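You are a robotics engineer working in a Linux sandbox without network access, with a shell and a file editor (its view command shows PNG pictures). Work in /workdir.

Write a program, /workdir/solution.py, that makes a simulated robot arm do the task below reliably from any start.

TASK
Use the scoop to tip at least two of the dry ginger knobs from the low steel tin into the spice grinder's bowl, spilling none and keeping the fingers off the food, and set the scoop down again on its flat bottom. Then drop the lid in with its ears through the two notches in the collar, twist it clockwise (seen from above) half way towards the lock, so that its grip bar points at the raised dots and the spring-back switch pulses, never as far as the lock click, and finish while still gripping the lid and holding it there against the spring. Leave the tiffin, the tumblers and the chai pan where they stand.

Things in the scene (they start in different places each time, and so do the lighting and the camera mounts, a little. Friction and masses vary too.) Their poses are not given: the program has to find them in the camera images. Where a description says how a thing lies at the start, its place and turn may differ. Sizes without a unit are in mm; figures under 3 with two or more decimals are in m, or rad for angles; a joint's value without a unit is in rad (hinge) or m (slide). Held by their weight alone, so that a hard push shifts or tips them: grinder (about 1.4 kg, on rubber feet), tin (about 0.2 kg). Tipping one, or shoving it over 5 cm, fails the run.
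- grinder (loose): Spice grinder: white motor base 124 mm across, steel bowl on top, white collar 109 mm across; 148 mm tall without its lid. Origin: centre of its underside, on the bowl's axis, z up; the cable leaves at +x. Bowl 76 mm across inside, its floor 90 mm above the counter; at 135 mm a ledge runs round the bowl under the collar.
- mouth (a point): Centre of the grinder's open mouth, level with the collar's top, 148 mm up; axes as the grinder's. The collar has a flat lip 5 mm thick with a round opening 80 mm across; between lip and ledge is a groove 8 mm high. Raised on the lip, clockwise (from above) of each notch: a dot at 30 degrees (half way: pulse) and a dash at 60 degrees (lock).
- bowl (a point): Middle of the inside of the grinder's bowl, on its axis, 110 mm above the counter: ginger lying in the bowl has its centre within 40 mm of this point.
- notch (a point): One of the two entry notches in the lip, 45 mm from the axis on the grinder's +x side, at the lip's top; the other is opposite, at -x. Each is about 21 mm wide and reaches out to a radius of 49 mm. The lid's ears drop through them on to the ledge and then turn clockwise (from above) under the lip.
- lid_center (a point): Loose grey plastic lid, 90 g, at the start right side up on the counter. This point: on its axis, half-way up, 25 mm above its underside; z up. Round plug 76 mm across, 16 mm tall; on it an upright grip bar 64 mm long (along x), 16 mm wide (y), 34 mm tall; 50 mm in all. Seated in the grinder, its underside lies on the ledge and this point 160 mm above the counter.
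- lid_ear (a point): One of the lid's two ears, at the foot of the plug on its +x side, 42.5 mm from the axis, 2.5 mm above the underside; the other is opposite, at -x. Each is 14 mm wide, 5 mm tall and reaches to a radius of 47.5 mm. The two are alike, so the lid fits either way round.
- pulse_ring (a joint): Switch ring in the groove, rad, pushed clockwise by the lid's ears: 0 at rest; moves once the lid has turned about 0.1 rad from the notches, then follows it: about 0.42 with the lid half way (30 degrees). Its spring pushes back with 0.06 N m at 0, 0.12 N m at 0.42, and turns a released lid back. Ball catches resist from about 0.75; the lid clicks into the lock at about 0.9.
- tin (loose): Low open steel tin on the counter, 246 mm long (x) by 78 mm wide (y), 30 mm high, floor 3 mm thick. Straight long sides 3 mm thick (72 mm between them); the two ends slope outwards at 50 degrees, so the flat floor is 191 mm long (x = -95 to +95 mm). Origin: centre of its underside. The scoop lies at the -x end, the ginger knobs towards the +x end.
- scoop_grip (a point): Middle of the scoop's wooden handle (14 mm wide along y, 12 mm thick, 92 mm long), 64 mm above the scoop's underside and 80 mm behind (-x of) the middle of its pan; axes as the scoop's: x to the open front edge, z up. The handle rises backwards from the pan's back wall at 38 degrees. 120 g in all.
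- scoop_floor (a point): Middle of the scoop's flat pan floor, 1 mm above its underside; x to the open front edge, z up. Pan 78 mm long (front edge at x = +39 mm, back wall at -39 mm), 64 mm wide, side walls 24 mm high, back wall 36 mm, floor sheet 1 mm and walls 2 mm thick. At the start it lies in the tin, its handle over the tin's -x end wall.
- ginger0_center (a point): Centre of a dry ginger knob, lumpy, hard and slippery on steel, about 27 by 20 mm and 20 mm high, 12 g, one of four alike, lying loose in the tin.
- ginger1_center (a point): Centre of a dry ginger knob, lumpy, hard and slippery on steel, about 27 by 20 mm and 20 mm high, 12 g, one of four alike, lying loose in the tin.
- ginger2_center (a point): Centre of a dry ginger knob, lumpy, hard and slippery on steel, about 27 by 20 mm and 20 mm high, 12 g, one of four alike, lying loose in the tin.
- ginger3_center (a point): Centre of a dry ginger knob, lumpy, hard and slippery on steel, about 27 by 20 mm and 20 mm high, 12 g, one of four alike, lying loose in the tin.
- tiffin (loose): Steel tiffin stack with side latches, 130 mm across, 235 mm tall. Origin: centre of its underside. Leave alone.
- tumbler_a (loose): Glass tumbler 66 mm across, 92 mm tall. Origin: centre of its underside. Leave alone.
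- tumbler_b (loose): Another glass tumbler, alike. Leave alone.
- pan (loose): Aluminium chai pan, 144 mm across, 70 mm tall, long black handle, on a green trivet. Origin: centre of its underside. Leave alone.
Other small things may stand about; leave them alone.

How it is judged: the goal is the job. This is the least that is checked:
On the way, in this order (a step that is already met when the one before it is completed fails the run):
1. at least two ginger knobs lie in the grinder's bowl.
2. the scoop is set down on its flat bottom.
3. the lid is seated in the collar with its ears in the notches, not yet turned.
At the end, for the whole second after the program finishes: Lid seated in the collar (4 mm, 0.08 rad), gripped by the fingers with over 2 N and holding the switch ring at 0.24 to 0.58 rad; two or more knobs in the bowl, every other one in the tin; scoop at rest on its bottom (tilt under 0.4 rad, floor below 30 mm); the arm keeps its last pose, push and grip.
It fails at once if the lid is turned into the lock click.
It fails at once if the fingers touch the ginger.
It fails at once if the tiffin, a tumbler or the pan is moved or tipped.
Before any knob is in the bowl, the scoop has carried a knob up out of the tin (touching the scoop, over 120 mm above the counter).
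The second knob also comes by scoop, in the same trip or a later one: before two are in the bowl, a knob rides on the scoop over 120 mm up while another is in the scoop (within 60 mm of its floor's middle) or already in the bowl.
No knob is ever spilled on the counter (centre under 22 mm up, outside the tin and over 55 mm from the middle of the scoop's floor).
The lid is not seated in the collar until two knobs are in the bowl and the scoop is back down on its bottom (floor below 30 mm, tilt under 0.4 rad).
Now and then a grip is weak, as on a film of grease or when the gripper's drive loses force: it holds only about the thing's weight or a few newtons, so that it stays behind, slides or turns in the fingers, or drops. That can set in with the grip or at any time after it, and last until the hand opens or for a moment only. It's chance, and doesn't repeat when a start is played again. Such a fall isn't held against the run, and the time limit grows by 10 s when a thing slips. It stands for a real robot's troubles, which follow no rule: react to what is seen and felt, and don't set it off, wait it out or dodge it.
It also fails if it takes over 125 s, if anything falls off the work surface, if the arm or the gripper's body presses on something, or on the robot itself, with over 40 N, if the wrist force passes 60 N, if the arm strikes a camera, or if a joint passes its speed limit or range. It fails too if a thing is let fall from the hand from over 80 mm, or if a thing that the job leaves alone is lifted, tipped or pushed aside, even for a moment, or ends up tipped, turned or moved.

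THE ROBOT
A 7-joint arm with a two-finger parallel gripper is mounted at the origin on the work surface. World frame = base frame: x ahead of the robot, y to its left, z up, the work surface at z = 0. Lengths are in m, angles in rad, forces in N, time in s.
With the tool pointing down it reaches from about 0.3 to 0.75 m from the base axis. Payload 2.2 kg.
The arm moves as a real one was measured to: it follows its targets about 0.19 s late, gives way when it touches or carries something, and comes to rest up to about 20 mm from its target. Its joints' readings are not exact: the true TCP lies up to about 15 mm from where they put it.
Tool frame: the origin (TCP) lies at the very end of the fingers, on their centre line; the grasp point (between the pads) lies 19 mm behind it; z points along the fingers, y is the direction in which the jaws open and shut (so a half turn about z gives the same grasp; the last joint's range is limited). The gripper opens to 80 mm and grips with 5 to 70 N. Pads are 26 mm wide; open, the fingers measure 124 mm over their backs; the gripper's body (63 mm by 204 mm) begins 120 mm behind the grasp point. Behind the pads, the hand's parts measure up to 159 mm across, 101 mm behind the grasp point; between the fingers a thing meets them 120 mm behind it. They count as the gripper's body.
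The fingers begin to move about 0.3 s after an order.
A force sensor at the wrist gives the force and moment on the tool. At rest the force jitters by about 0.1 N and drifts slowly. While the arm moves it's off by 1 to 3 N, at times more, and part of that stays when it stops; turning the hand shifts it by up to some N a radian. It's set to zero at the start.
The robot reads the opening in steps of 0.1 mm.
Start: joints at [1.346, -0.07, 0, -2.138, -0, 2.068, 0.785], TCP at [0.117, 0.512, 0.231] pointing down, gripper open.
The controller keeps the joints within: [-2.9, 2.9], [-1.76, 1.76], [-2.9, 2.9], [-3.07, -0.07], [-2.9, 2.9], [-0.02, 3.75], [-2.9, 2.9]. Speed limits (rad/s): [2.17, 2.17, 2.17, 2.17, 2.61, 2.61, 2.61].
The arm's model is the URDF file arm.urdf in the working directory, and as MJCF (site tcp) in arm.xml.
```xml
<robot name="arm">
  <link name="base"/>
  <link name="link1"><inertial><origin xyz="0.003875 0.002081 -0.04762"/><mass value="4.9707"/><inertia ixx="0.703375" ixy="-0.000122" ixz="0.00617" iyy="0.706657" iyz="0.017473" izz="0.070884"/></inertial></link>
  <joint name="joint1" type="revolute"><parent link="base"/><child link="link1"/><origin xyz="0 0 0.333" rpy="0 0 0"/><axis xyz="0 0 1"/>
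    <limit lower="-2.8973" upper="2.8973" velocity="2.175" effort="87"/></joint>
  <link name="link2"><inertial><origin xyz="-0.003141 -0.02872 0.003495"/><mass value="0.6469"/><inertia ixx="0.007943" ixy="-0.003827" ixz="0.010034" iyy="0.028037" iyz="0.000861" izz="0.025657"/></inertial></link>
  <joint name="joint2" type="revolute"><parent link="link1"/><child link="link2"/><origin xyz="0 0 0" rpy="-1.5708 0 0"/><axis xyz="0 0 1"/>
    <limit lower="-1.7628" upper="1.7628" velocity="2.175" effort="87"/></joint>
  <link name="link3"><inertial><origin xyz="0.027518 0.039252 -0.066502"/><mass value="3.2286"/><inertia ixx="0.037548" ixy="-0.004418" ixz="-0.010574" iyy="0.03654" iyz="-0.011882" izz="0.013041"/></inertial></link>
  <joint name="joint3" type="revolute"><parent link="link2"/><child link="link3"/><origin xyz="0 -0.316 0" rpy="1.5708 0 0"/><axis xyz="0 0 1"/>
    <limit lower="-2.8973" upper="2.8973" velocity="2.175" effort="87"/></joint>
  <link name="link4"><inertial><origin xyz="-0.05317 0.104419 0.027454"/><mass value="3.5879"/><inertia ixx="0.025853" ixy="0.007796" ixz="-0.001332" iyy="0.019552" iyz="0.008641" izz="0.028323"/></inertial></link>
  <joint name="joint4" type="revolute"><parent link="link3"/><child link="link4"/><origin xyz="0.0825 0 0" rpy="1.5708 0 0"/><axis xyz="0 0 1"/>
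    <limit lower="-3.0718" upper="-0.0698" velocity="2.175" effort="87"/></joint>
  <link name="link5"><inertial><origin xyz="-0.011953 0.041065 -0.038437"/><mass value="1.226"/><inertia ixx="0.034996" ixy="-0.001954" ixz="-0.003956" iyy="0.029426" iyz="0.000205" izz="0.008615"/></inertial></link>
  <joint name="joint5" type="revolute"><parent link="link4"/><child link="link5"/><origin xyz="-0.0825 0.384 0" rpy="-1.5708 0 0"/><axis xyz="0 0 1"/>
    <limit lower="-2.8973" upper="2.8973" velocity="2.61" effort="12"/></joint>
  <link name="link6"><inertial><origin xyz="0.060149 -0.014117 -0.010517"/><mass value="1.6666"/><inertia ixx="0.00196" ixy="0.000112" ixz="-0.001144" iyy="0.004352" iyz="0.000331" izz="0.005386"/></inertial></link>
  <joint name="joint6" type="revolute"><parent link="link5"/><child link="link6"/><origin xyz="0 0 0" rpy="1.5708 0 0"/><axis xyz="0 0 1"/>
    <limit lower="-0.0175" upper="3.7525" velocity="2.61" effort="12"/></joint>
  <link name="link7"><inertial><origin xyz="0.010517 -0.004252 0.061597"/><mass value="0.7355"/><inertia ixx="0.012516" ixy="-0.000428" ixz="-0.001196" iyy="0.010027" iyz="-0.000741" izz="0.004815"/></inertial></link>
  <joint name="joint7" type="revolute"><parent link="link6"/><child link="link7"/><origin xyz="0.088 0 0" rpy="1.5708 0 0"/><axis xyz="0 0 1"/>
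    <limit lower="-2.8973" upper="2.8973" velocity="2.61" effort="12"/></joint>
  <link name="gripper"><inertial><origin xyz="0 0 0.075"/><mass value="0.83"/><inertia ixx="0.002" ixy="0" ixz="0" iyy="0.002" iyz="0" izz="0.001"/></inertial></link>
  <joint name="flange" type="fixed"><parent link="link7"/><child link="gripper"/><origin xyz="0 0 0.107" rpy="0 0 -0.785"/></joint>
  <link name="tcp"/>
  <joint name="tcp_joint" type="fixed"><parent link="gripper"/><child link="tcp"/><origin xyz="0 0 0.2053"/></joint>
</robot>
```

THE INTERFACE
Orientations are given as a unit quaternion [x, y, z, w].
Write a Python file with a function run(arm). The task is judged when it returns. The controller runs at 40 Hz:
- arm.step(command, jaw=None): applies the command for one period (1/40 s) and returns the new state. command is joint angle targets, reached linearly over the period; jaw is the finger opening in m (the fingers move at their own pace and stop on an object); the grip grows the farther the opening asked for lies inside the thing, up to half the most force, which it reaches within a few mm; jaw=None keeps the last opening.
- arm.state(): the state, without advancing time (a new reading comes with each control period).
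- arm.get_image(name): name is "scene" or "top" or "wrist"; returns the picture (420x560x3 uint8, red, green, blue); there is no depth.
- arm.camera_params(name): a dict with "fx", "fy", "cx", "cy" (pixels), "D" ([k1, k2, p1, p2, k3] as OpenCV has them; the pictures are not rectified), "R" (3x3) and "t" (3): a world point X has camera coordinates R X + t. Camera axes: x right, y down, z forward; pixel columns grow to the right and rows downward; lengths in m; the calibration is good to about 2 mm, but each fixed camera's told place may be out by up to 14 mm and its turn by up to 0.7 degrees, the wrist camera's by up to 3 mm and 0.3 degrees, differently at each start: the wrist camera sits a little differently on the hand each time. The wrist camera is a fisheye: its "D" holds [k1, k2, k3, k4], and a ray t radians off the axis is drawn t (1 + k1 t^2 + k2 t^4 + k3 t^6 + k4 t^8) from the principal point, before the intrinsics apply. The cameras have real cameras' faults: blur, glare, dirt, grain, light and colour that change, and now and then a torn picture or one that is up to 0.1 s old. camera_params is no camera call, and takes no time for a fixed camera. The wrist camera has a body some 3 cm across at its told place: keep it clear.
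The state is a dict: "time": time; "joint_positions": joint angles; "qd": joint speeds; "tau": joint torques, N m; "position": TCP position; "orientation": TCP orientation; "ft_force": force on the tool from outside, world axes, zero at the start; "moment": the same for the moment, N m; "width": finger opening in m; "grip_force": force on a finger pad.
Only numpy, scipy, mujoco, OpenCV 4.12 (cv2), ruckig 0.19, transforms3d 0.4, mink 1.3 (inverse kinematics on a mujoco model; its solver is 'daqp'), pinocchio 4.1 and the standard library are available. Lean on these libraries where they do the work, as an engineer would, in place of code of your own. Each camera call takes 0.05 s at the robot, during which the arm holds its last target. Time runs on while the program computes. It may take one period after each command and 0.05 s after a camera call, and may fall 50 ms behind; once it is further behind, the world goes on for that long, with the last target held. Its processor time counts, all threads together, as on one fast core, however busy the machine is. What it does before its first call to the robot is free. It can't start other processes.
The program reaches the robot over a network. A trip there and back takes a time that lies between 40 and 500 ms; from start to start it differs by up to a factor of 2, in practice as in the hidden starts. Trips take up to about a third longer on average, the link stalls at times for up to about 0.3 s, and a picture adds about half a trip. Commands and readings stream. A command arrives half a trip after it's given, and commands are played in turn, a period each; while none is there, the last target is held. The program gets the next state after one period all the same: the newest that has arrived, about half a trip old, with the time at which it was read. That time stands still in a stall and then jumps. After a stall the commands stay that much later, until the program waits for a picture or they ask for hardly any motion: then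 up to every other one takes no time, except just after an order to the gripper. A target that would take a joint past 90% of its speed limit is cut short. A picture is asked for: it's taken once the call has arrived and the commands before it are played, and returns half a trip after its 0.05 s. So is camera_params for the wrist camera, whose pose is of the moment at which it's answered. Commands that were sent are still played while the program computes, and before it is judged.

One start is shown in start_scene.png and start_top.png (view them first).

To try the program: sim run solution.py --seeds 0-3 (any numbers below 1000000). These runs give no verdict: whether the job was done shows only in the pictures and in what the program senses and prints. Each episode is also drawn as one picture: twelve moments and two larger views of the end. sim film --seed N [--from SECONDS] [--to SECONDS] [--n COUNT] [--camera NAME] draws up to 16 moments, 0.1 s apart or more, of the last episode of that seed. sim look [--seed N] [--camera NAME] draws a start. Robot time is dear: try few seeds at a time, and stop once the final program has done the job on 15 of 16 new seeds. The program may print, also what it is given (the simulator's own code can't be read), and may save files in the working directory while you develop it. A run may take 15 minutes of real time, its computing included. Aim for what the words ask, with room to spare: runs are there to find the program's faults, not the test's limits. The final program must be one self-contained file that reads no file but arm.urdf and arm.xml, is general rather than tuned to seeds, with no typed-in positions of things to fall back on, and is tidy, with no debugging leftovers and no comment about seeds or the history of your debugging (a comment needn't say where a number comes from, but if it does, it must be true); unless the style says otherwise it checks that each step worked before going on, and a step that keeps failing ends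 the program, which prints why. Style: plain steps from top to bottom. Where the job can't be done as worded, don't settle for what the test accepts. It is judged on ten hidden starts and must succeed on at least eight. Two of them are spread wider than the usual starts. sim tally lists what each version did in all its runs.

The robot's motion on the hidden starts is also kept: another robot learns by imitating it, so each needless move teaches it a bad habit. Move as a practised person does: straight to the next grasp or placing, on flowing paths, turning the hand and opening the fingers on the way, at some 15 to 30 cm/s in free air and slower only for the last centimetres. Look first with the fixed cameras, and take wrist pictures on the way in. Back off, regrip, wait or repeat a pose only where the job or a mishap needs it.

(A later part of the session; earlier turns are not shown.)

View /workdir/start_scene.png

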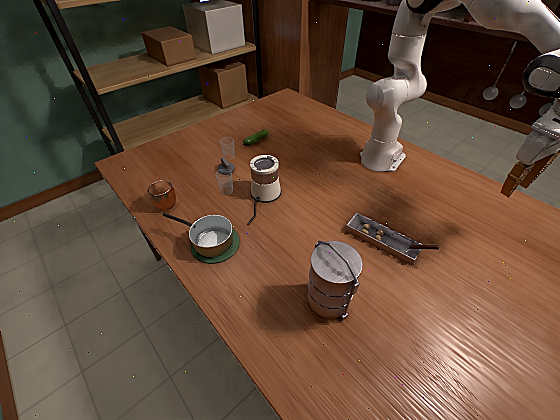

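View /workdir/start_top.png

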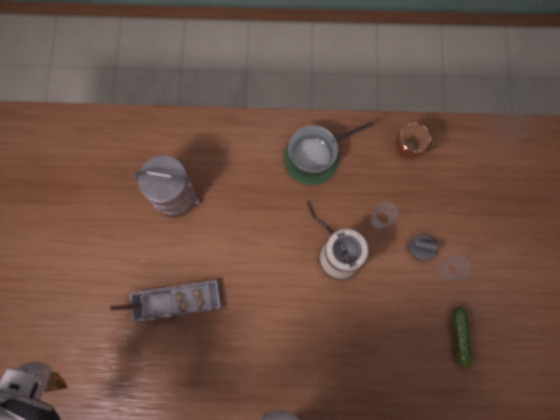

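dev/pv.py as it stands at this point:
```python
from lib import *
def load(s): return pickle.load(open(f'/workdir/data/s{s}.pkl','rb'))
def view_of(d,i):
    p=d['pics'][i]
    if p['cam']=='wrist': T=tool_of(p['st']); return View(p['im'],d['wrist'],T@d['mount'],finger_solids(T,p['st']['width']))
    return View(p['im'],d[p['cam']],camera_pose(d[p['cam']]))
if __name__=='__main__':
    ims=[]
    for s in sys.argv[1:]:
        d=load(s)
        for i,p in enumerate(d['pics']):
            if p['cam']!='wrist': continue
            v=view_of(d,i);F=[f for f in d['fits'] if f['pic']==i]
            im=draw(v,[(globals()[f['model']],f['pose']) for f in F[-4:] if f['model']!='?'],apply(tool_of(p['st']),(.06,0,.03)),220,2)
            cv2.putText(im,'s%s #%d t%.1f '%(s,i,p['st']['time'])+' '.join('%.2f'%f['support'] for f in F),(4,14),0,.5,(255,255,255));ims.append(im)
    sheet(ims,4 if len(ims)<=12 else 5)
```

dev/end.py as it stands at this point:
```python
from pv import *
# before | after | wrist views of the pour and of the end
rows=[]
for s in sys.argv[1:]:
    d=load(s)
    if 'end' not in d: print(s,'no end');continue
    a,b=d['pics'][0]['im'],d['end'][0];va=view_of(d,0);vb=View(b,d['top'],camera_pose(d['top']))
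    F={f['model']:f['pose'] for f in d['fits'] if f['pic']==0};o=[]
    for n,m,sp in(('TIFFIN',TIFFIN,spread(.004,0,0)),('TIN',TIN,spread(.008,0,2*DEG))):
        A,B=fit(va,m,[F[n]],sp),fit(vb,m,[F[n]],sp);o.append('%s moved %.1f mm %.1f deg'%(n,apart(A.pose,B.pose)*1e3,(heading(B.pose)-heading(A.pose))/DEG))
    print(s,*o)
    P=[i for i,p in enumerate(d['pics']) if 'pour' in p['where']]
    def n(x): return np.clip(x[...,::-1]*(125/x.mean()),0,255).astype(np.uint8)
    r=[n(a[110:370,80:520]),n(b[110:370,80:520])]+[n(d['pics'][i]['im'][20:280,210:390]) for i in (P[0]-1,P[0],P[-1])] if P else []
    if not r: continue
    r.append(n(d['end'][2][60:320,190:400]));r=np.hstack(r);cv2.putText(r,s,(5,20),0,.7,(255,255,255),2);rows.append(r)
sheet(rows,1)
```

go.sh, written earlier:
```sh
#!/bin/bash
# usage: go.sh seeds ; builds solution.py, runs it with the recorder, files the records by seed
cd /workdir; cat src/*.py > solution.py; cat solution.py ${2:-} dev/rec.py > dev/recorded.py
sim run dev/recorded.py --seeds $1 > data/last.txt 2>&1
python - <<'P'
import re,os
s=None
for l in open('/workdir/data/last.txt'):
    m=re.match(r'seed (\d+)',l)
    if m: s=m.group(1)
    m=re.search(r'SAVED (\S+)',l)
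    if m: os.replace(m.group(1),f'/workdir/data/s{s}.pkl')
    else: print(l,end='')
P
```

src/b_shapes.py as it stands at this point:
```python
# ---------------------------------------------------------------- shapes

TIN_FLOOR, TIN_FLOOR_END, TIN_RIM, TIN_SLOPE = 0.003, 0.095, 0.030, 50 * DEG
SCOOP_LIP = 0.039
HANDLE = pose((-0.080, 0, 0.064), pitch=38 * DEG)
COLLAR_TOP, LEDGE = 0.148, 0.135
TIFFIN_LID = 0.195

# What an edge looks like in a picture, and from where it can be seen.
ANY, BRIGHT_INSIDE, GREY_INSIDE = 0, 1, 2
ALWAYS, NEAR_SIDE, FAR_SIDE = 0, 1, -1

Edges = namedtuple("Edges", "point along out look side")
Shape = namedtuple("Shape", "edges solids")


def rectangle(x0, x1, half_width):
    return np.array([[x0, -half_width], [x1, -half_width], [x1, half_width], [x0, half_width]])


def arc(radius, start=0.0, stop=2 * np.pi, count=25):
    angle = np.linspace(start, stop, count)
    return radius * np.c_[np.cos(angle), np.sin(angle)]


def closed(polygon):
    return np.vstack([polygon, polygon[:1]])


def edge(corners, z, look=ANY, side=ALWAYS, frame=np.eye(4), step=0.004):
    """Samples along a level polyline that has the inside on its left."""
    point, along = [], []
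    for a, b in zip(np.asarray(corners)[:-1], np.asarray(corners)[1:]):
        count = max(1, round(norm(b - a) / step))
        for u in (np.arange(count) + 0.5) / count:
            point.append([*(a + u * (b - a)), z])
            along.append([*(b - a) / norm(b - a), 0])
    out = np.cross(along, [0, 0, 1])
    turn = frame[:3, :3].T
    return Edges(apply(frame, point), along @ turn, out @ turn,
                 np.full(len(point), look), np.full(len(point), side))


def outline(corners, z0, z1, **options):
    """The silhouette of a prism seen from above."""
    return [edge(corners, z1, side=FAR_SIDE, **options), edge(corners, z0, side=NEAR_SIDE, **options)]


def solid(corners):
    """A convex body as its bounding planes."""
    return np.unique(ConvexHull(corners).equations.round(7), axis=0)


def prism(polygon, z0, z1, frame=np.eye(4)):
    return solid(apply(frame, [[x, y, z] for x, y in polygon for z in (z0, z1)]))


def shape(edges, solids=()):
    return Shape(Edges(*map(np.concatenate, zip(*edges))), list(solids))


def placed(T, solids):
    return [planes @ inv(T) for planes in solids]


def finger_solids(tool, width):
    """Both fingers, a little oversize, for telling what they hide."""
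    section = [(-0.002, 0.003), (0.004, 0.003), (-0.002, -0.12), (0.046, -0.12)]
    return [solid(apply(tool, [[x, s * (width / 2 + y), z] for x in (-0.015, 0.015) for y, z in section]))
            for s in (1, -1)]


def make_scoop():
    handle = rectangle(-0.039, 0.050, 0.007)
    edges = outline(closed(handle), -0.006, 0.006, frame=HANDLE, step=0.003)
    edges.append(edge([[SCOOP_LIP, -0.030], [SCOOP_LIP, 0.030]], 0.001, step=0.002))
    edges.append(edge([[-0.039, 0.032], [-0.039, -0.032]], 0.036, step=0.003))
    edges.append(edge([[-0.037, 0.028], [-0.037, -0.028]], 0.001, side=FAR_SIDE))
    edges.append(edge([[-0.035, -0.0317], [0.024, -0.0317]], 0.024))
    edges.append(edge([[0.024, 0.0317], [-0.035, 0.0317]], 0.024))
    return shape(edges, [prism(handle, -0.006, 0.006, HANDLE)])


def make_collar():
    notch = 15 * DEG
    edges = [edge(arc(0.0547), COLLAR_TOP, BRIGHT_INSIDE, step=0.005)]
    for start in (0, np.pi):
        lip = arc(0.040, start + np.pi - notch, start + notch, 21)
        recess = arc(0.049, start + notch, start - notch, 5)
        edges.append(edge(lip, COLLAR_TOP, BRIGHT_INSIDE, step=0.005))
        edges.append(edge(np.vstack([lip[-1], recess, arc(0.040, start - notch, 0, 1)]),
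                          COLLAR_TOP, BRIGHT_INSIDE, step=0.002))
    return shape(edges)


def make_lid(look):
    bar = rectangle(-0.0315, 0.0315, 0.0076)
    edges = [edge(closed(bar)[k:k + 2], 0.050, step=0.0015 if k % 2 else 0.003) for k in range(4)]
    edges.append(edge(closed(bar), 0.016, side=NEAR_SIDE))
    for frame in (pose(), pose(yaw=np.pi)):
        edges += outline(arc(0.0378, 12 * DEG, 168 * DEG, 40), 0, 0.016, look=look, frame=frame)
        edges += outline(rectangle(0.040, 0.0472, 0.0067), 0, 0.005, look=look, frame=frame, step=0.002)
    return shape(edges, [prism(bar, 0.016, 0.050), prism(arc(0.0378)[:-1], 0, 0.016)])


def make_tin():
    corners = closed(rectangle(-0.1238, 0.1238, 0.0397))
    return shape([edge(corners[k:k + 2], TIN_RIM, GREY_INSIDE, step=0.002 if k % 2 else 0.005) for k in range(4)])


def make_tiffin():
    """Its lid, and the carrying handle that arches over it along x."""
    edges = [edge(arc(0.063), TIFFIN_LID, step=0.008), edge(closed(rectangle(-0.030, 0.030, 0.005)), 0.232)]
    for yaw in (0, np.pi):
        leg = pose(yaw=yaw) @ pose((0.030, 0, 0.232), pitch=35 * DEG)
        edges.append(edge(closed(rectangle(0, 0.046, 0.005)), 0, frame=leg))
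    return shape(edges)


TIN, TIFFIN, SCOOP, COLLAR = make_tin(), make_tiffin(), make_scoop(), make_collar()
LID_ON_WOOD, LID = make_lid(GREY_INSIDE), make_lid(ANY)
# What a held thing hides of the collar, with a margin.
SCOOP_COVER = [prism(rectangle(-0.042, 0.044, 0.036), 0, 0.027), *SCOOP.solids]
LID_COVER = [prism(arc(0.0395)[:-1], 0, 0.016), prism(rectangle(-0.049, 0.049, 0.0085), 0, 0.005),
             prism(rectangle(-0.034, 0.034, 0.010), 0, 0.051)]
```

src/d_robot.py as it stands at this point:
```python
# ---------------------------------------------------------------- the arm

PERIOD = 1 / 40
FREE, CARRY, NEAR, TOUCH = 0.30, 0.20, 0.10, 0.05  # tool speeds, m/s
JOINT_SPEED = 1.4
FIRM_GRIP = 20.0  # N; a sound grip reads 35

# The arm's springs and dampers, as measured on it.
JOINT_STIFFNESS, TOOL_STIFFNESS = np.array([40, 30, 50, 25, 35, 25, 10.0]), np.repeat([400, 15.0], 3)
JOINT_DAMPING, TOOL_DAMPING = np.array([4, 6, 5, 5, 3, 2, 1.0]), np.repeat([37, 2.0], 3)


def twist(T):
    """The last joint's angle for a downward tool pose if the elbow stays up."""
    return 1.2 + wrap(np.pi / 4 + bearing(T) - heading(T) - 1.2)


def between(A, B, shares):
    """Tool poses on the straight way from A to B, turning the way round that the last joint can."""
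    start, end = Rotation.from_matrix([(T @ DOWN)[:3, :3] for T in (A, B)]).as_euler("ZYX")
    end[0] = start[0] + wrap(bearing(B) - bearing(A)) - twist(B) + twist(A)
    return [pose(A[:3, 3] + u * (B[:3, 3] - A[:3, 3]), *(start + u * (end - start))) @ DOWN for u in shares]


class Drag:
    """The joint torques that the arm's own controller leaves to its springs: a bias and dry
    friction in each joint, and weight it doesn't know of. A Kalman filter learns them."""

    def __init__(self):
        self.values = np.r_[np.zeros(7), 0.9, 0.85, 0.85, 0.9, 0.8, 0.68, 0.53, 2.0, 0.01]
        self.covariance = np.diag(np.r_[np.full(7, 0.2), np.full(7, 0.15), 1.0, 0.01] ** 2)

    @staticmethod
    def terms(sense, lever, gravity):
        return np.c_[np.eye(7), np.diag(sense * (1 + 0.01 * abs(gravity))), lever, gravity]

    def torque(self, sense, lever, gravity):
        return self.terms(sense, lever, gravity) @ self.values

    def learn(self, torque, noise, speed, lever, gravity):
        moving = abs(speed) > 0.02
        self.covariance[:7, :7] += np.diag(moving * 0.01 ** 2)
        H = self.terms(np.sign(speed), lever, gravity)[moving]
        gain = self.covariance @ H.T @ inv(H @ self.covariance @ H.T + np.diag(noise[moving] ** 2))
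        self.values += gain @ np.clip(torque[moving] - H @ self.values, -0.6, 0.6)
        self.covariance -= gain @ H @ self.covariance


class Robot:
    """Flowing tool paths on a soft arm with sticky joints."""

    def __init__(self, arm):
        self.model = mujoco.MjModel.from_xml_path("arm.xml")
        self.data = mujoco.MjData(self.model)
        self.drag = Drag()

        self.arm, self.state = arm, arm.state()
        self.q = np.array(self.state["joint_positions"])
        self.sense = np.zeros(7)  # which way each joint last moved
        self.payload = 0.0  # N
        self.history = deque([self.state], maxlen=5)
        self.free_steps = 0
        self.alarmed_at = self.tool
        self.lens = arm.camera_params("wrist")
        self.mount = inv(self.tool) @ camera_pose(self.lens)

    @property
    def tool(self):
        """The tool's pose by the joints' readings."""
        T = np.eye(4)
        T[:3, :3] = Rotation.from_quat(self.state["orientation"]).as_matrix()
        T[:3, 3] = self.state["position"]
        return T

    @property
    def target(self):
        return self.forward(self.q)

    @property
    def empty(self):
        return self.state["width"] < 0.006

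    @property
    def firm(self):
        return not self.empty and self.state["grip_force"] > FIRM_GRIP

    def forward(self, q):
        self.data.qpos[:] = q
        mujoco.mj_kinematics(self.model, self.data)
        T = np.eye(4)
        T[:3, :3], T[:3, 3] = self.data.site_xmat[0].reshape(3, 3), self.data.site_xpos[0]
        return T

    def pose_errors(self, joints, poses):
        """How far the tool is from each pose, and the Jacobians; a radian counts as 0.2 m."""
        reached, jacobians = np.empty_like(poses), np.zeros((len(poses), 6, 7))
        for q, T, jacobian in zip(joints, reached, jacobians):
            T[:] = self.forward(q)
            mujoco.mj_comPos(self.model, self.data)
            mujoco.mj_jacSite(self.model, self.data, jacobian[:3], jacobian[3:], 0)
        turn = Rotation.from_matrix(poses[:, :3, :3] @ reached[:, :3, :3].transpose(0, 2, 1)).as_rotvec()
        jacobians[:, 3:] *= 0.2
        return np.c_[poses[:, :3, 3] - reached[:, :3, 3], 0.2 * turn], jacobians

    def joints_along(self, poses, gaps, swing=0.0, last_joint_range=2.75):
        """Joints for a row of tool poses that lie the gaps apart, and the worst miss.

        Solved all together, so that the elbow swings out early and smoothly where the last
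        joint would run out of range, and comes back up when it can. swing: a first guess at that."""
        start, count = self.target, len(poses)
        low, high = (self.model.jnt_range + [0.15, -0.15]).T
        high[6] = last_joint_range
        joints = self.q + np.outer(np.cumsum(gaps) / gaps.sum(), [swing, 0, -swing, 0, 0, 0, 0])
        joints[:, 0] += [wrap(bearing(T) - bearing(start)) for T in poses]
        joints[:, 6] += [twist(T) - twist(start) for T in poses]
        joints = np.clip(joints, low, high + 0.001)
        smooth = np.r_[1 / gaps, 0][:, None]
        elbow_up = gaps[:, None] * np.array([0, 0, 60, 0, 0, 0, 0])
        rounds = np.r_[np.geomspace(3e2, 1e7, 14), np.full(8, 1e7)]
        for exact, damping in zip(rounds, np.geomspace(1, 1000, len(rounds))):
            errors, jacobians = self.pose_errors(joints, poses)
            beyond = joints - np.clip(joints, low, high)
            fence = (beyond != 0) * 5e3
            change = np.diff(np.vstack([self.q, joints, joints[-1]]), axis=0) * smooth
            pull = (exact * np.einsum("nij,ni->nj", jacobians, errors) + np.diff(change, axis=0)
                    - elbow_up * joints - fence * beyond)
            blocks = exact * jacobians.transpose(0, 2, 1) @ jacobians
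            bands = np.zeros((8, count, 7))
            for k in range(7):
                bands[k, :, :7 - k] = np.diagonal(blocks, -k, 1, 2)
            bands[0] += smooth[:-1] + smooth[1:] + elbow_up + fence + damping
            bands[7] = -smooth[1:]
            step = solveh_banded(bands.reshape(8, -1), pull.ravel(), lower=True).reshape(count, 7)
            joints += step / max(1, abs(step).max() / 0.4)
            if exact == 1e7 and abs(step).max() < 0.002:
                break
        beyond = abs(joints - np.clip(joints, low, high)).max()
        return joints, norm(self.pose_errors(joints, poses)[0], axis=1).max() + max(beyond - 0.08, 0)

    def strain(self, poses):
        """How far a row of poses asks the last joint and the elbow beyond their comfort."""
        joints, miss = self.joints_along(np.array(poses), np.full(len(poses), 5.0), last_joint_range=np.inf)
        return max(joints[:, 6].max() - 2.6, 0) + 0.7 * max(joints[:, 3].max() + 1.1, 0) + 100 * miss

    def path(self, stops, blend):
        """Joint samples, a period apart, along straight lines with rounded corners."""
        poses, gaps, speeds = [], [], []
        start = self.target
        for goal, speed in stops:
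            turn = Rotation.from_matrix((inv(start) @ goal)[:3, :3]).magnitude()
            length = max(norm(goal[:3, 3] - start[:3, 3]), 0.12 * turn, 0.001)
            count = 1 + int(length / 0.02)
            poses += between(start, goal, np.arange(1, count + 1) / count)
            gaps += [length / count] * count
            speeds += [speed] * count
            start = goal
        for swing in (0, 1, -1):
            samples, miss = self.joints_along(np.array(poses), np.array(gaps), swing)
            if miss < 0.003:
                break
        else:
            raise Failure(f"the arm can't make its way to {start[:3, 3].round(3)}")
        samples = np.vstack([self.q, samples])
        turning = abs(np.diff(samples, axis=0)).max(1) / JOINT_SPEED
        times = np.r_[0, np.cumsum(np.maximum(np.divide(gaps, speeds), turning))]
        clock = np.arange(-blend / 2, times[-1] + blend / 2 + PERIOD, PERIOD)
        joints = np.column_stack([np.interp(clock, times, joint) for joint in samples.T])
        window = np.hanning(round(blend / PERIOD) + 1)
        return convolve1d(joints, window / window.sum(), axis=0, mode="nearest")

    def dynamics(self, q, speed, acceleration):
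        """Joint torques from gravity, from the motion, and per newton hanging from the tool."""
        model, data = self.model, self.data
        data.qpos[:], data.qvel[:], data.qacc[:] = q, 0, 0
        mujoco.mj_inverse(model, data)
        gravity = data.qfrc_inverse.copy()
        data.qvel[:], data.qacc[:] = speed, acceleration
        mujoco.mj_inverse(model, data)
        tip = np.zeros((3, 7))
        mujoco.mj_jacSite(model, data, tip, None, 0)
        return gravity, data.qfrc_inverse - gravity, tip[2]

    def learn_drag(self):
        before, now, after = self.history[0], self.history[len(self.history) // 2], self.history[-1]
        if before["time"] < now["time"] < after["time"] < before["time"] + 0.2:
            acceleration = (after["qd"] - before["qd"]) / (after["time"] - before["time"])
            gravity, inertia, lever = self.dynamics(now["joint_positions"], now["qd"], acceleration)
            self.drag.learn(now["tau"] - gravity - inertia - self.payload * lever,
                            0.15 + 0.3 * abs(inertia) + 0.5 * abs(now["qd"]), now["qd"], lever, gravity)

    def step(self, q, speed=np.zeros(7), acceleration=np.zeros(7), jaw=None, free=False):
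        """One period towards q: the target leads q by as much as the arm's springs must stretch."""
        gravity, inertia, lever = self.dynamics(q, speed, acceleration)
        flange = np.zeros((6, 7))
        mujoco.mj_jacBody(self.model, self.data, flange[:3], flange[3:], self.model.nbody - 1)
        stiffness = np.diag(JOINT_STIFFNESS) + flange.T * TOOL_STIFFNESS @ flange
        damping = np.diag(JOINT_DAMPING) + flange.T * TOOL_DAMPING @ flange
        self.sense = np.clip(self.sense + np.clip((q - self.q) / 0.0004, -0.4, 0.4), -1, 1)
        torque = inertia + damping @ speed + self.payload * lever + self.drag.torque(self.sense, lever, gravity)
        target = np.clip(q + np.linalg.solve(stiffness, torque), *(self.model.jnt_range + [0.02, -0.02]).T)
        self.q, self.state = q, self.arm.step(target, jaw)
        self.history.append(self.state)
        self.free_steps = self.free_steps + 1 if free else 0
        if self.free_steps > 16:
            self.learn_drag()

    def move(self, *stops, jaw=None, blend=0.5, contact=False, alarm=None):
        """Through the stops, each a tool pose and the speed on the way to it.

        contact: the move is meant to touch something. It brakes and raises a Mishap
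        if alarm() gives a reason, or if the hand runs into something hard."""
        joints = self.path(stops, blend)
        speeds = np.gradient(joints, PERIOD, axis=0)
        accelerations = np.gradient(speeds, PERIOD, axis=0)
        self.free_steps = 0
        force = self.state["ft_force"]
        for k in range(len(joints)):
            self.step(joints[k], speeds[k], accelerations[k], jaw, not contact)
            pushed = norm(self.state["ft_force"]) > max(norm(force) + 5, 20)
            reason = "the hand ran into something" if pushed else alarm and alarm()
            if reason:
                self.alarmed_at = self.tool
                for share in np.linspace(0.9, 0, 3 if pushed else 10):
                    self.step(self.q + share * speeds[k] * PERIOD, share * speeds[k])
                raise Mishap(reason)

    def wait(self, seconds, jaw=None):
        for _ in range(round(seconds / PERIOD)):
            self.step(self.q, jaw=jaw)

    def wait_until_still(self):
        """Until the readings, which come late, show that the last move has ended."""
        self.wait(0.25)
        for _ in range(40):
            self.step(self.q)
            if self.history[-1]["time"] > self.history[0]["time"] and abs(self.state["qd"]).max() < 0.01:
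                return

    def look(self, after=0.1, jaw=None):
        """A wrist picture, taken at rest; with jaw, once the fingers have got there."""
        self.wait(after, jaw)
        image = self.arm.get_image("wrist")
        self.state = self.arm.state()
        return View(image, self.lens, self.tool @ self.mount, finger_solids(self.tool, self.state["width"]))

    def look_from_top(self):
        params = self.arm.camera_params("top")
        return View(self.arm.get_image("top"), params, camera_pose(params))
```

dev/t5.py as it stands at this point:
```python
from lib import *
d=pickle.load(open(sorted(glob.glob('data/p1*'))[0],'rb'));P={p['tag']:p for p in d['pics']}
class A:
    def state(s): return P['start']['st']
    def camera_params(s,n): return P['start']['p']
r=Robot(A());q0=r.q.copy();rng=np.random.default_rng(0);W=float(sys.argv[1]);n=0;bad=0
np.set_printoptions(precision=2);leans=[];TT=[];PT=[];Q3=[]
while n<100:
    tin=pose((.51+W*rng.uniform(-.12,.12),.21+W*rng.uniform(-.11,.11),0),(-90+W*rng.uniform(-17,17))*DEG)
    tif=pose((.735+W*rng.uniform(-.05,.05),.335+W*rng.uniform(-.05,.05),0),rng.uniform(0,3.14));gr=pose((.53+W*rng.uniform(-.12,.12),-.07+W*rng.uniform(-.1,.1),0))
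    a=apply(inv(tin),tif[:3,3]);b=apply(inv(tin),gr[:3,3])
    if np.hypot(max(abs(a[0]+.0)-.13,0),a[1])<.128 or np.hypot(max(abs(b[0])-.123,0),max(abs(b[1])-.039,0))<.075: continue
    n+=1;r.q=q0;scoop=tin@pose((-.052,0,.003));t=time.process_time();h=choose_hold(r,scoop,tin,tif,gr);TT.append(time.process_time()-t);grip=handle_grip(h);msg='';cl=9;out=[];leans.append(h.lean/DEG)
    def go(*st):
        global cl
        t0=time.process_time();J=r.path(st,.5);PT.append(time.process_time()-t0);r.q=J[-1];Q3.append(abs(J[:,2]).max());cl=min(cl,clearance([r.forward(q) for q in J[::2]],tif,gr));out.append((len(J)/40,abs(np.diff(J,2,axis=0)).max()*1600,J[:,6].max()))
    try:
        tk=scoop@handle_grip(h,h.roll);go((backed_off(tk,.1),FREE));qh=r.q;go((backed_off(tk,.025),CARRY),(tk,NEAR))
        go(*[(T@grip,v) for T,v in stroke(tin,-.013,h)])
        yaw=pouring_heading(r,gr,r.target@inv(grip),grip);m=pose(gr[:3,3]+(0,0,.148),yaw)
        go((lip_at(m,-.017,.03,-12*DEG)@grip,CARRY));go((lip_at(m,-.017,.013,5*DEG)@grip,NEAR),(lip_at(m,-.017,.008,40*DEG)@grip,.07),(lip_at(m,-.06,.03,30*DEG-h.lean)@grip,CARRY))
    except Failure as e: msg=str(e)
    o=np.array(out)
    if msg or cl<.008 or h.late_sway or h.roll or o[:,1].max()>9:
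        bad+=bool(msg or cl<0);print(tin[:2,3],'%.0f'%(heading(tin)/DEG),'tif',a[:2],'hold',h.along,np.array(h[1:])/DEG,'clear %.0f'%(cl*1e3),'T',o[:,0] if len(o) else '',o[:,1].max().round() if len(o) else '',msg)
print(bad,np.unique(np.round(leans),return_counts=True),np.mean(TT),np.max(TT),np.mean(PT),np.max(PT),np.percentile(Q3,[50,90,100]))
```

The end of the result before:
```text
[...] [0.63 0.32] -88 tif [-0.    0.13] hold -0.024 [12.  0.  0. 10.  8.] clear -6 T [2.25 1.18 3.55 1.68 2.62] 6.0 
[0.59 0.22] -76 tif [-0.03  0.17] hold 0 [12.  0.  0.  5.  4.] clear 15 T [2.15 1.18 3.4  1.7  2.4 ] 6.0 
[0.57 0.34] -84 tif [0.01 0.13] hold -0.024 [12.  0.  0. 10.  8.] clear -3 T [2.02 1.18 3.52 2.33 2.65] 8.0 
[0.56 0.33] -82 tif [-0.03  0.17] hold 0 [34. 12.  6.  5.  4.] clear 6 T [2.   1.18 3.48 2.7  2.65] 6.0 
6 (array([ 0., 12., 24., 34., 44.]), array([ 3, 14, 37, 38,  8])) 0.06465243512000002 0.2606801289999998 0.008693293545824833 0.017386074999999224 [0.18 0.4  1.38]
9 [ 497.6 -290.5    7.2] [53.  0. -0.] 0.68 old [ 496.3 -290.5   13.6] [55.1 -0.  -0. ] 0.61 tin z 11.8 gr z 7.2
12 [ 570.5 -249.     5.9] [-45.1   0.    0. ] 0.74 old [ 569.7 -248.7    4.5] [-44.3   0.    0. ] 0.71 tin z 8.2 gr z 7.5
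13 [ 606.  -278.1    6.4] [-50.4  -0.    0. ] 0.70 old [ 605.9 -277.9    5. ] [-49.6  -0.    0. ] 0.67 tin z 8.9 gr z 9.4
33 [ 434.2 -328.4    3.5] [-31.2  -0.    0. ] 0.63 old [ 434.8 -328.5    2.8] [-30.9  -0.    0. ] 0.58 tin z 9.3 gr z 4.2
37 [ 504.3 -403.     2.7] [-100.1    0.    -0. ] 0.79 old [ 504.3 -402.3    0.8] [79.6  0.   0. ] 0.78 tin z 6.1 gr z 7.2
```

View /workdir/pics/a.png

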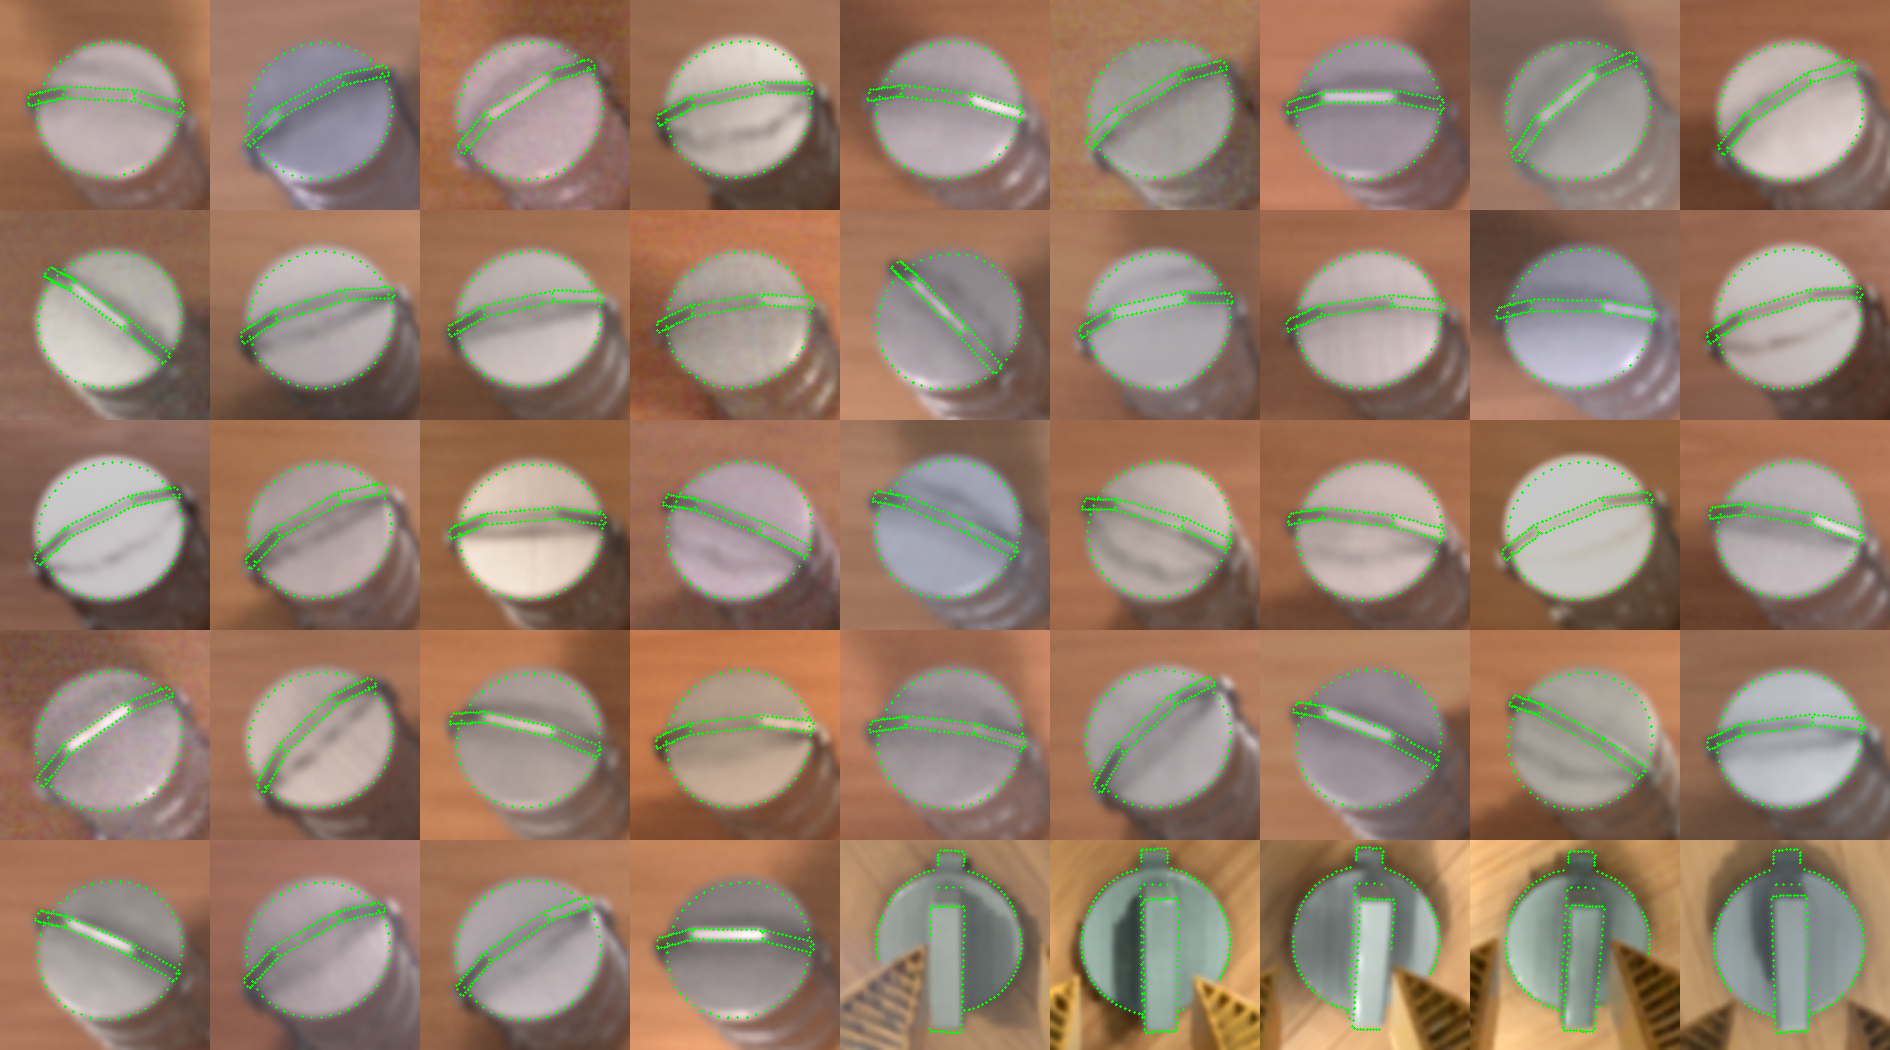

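```bash
cd /workdir; sed -i 's/edge(arc(0.063), TIFFIN_LID/edge(arc(0.0645), TIFFIN_LID/' src/b_shapes.py; cat > dev/t9.py <<'E'
from pv import *
np.set_printoptions(precision=2)
d=pickle.load(open(sorted(glob.glob('data/p1*'))[0],'rb'));P={p['tag']:p for p in d['pics']}
class A:
    def state(s): return P['start']['st']
    def camera_params(s,n): return P['start']['p']
r=Robot(A());q0=r.q.copy();ja=r.joints_along
def spy(*a,**k):
    J,m=ja(*a,**k)
    if len(J)>12 and SP: print('  miss %.4f'%m,'q7max %.2f'%J[:,6].max(),'q3',J[::4,2],'q2',J[::4,1])
    return J,m
r.joints_along=spy
for x,y,yaw in [(.39,.21,-101),(.38,.25,-100),(.37,.31,-95)]:
    SP=0;r.q=q0;tin=pose((x,y,0),yaw*DEG);sc=tin@pose((-.052,0,.003));h=Hold(.02,34*DEG);g=handle_grip(h)
    r.q=r.path([(backed_off(sc@g,.11),FREE),(sc@g,NEAR)],.5)[-1];print(r.q);SP=1
    try: r.path([(T@g,v) for T,v in stroke(tin,-.013,h)],.4)
    except Failure as e: print(e)
ims=[]
for s,i in [(9,3),(9,5),(33,3),(13,3)]:
    d=load(s);v=view_of(d,i);j=d['pics'][i]['job'];L=survey(view_of(d,0));T=pose(j['tiffin'][:3,3],heading(L.tiffin))
    f=fit(v,TIFFIN,[raised(T,z) for z in (-.008,0,.008)],spread(.005,.005,4*DEG));print(s,show(inv(T)@f.pose),f.support);ims.append(draw(v,[(TIFFIN,f.pose),(TIFFIN,T)],apply(T,(0,0,.2)),160,3))
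sheet(ims,4)
E
python dev/t9.py
```

View /workdir/pics/a.png

```text
[ 0.64  0.16 -0.04 -2.5   1.49  2.73  1.75]
  miss 0.0166 q7max 2.85 q3 [-0.05 -0.06 -0.08  0.08  0.17  0.02] q2 [ 0.15  0.08  0.02  0.04 -0.12 -0.32]
  miss 0.0172 q7max 2.85 q3 [-0.05 -0.08 -0.12  0.03  0.13 -0.03] q2 [ 0.15  0.08  0.02  0.04 -0.12 -0.32]
  miss 0.0157 q7max 2.85 q3 [-0.04 -0.03 -0.03  0.14  0.24  0.11] q2 [ 0.15  0.08  0.02  0.04 -0.12 -0.33]
the arm can't make its way to [0.34 0.24 0.2 ]
[ 0.7   0.19 -0.01 -2.46  1.53  2.77  1.79]
  miss 0.0908 q7max 2.92 q3 [-0.02 -0.05 -0.13 -0.15  0.3   0.07] q2 [ 0.18  0.11  0.03  0.07 -0.09 -0.29]
  miss 0.0898 q7max 2.92 q3 [-0.03 -0.07 -0.16 -0.19  0.28  0.03] q2 [ 0.18  0.11  0.03  0.07 -0.09 -0.29]
  miss 0.0926 q7max 2.92 q3 [-0.02 -0.02 -0.07 -0.09  0.35  0.15] q2 [ 0.18  0.11  0.03  0.07 -0.09 -0.29]
the arm can't make its way to [0.33 0.28 0.2 ]
[ 0.78  0.25  0.02 -2.37  1.48  2.78  1.86]
  miss 0.0263 q7max 2.86 q3 [-0.   -0.1  -0.33 -0.72 -0.63 -0.16] q2 [ 0.23  0.16  0.09  0.18 -0.02 -0.2 ]
  miss 0.0267 q7max 2.86 q3 [-0.01 -0.12 -0.36 -0.74 -0.64 -0.21] q2 [ 0.23  0.16  0.09  0.18 -0.02 -0.21]
  miss 0.0255 q7max 2.85 q3 [ 0.01 -0.07 -0.27 -0.68 -0.59 -0.08] q2 [ 0.23  0.16  0.09  0.17 -0.02 -0.2 ]
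the arm can't make its way to [0.31 0.34 0.2 ]
9 [ 5.83 -2.4   0.69] [0.85 0.   0.  ] 0.6195321083068848
9 [ 5.49 -3.23  0.87] [-2.15  0.   -0.  ] 0.6552603840827942
33 [-6.93  2.56  5.25] [-0.32 -0.    0.  ] 0.572714626789093
13 [-1.39 -5.4   3.33] [ 3.33 -0.    0.  ] 0.6589824557304382
```

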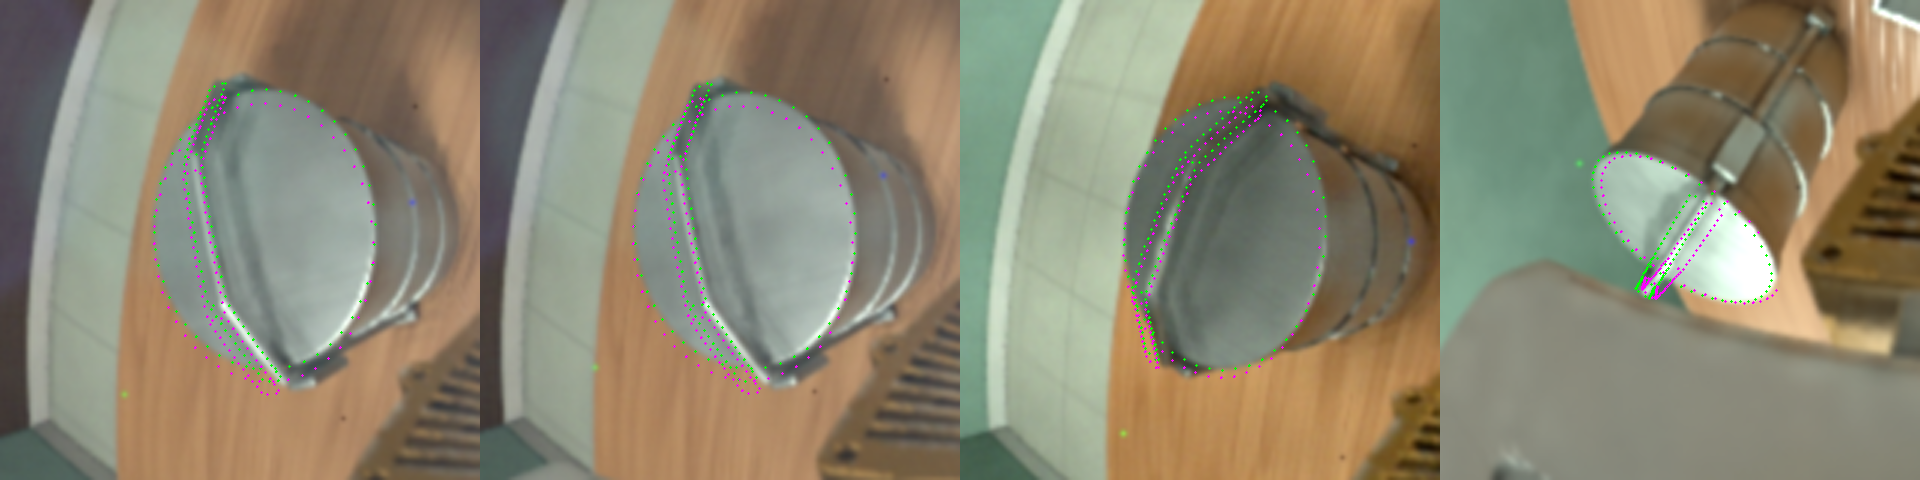

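```bash
cd /workdir; sed -i 's/^TIFFIN_LID = 0.195/TIFFIN_LID = 0.197/' src/b_shapes.py; python - <<'E'
s=open('src/d_robot.py').read()
s=s.replace('''        beyond = abs(joints - np.clip(joints, low, high)).max()
        return joints, norm(self.pose_errors(joints, poses)[0], axis=1).max() + max(beyond - 0.08, 0)
''','''        joints = np.clip(joints, low - 0.08, high + 0.08)
        return joints, norm(self.pose_errors(joints, poses)[0], axis=1).max()
''')
s=s.replace('''        return max(joints[:, 6].max() - 2.6, 0) + 0.7''','''        swing_needed = np.maximum(joints[:, 6] - 2.6, 0) / (0.5 + abs(joints[:, 1]))
        return swing_needed.max() + 0.7''')
s=s.replace('''        for swing in (0, 1, -1):
            samples, miss = self.joints_along(np.array(poses), np.array(gaps), swing)
            if miss < 0.003:
                break
        else:
''','''        samples, miss = None, np.inf
        for swing in (0, 1, -1):
            if miss > 0.002:
                samples, miss = min((samples, miss), self.joints_along(np.array(poses), np.array(gaps), swing),
                                    key=lambda found: found[1])
        if miss > 0.02:
''')
open('src/d_robot.py','w').write(s)
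E
sed -i "s/ or h.late_sway or h.roll//;s/cl<.008/cl<.003/" dev/t5.py; python dev/t5.py 1;python dev/t5.py 1.3; dev/go.sh 31,33,9,3; python dev/end.py 31 33 9 3
```

View /workdir/pics/a.png

```text
[0.57 0.27] -88 tif [-0.05  0.13] hold -0.024 [ 0.  4.  0. 10.  8.] clear 1 T [2.08 1.15 3.48 1.65 2.48] 6.0 
0 (array([ 0., 12., 24., 34., 44.]), array([ 7,  2, 35, 45, 11])) 0.06928107090999998 0.2570310659999997 0.008667411961999976 0.024469904000000042 [0.19 0.36 1.45]
[0.61 0.25] -70 tif [-0.05  0.14] hold -0.024 [ 0.  4.  0. 10.  8.] clear 3 T [2.05 1.15 3.45 2.1  2.48] 5.0 
[0.6  0.23] -102 tif [-0.07  0.13] hold -0.024 [ 0. 12.  0. 10.  8.] clear -9 T [2.38 1.15 3.52 1.38 2.48] 7.0 
[0.57 0.33] -76 tif [-0.01  0.13] hold -0.024 [ 0.  0.  0. 10.  8.] clear 0 T [1.95 1.15 3.52 2.3  2.48] 6.0 
[0.55 0.32] -105 tif [0.   0.14] hold -0.024 [ 0.  0.  0. 10.  8.] clear 13 T [2.5  1.15 3.6  2.5  2.48] 9.0 
[0.63 0.32] -88 tif [-0.    0.13] hold -0.024 [12.  0.  0. 10.  8.] clear -6 T [2.25 1.18 3.55 1.68 2.62] 6.0 
2 (array([ 0., 12., 24., 34., 44.]), array([ 9, 10, 29, 34, 18])) 0.08711776687000004 0.4162044310000006 0.011652350186000023 0.033456917999998836 [0.19 0.42 2.02]
seed 31: ran (35.99 s, 0.84 s of it while the program computed)
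  peaks (forces smoothed over 0.04 s; joint_speed as a share of its limit): {'wrist_N': 4.44, 'joint_speed': 0.54}
  printed:
    4 knobs in the bowl
    lid turned 31 degrees against 0.21 N m
    end grip 35 mz 0.21
    hold [20 44 12  6  0  0] weak []
seed 33: ran (41.88 s, 1.1 s of it while the program computed)
  peaks (forces smoothed over 0.04 s; joint_speed as a share of its limit): {'wrist_N': 7.05, 'joint_speed': 0.54}
  printed:
    3 knobs in the bowl
    lid turned 30 degrees against 0.15 N m
    end grip 35 mz 0.16
    hold [-24   0   4   0  10   8] weak [6.1, 6.4, 31.6, 31.9]
seed 9: ran (32.82 s, 0.61 s of it while the program computed)
  peaks (forces smoothed over 0.04 s; joint_speed as a share of its limit): {'wrist_N': 3.87, 'joint_speed': 0.54}
  printed:
    2 knobs in the bowl
    lid turned 30 degrees against 0.16 N m
    end grip 35 mz 0.21
    hold [ 0  0  4  0 10  8] weak []
seed 3: ran (33.98 s, 1.12 s of it while the program computed)
  peaks (forces smoothed over 0.04 s; joint_speed as a share of its limit): {'wrist_N': 3.94, 'joint_speed': 0.54}
  printed:
    3 knobs in the bowl
    lid turned 30 degrees against 0.15 N m
    end grip 35 mz 0.14
    hold [20 34  0  0  0  0] weak []
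seed 3 drawn, picture: /workdir/pics/film_20_3.png
seed 9 drawn, picture: /workdir/pics/film_20_9.png
seed 31 drawn, picture: /workdir/pics/film_20_31.png
seed 33 drawn, picture: /workdir/pics/film_20_33.png
4 run
31 TIFFIN moved 0.2 mm -0.0 deg TIN moved 2.7 mm 1.1 deg
33 TIFFIN moved 0.1 mm 0.0 deg TIN moved 2.9 mm 1.7 deg
9 TIFFIN moved 0.2 mm -0.0 deg TIN moved 0.5 mm -0.4 deg
3 TIFFIN moved 0.3 mm 0.0 deg TIN moved 0.5 mm 0.6 deg
```

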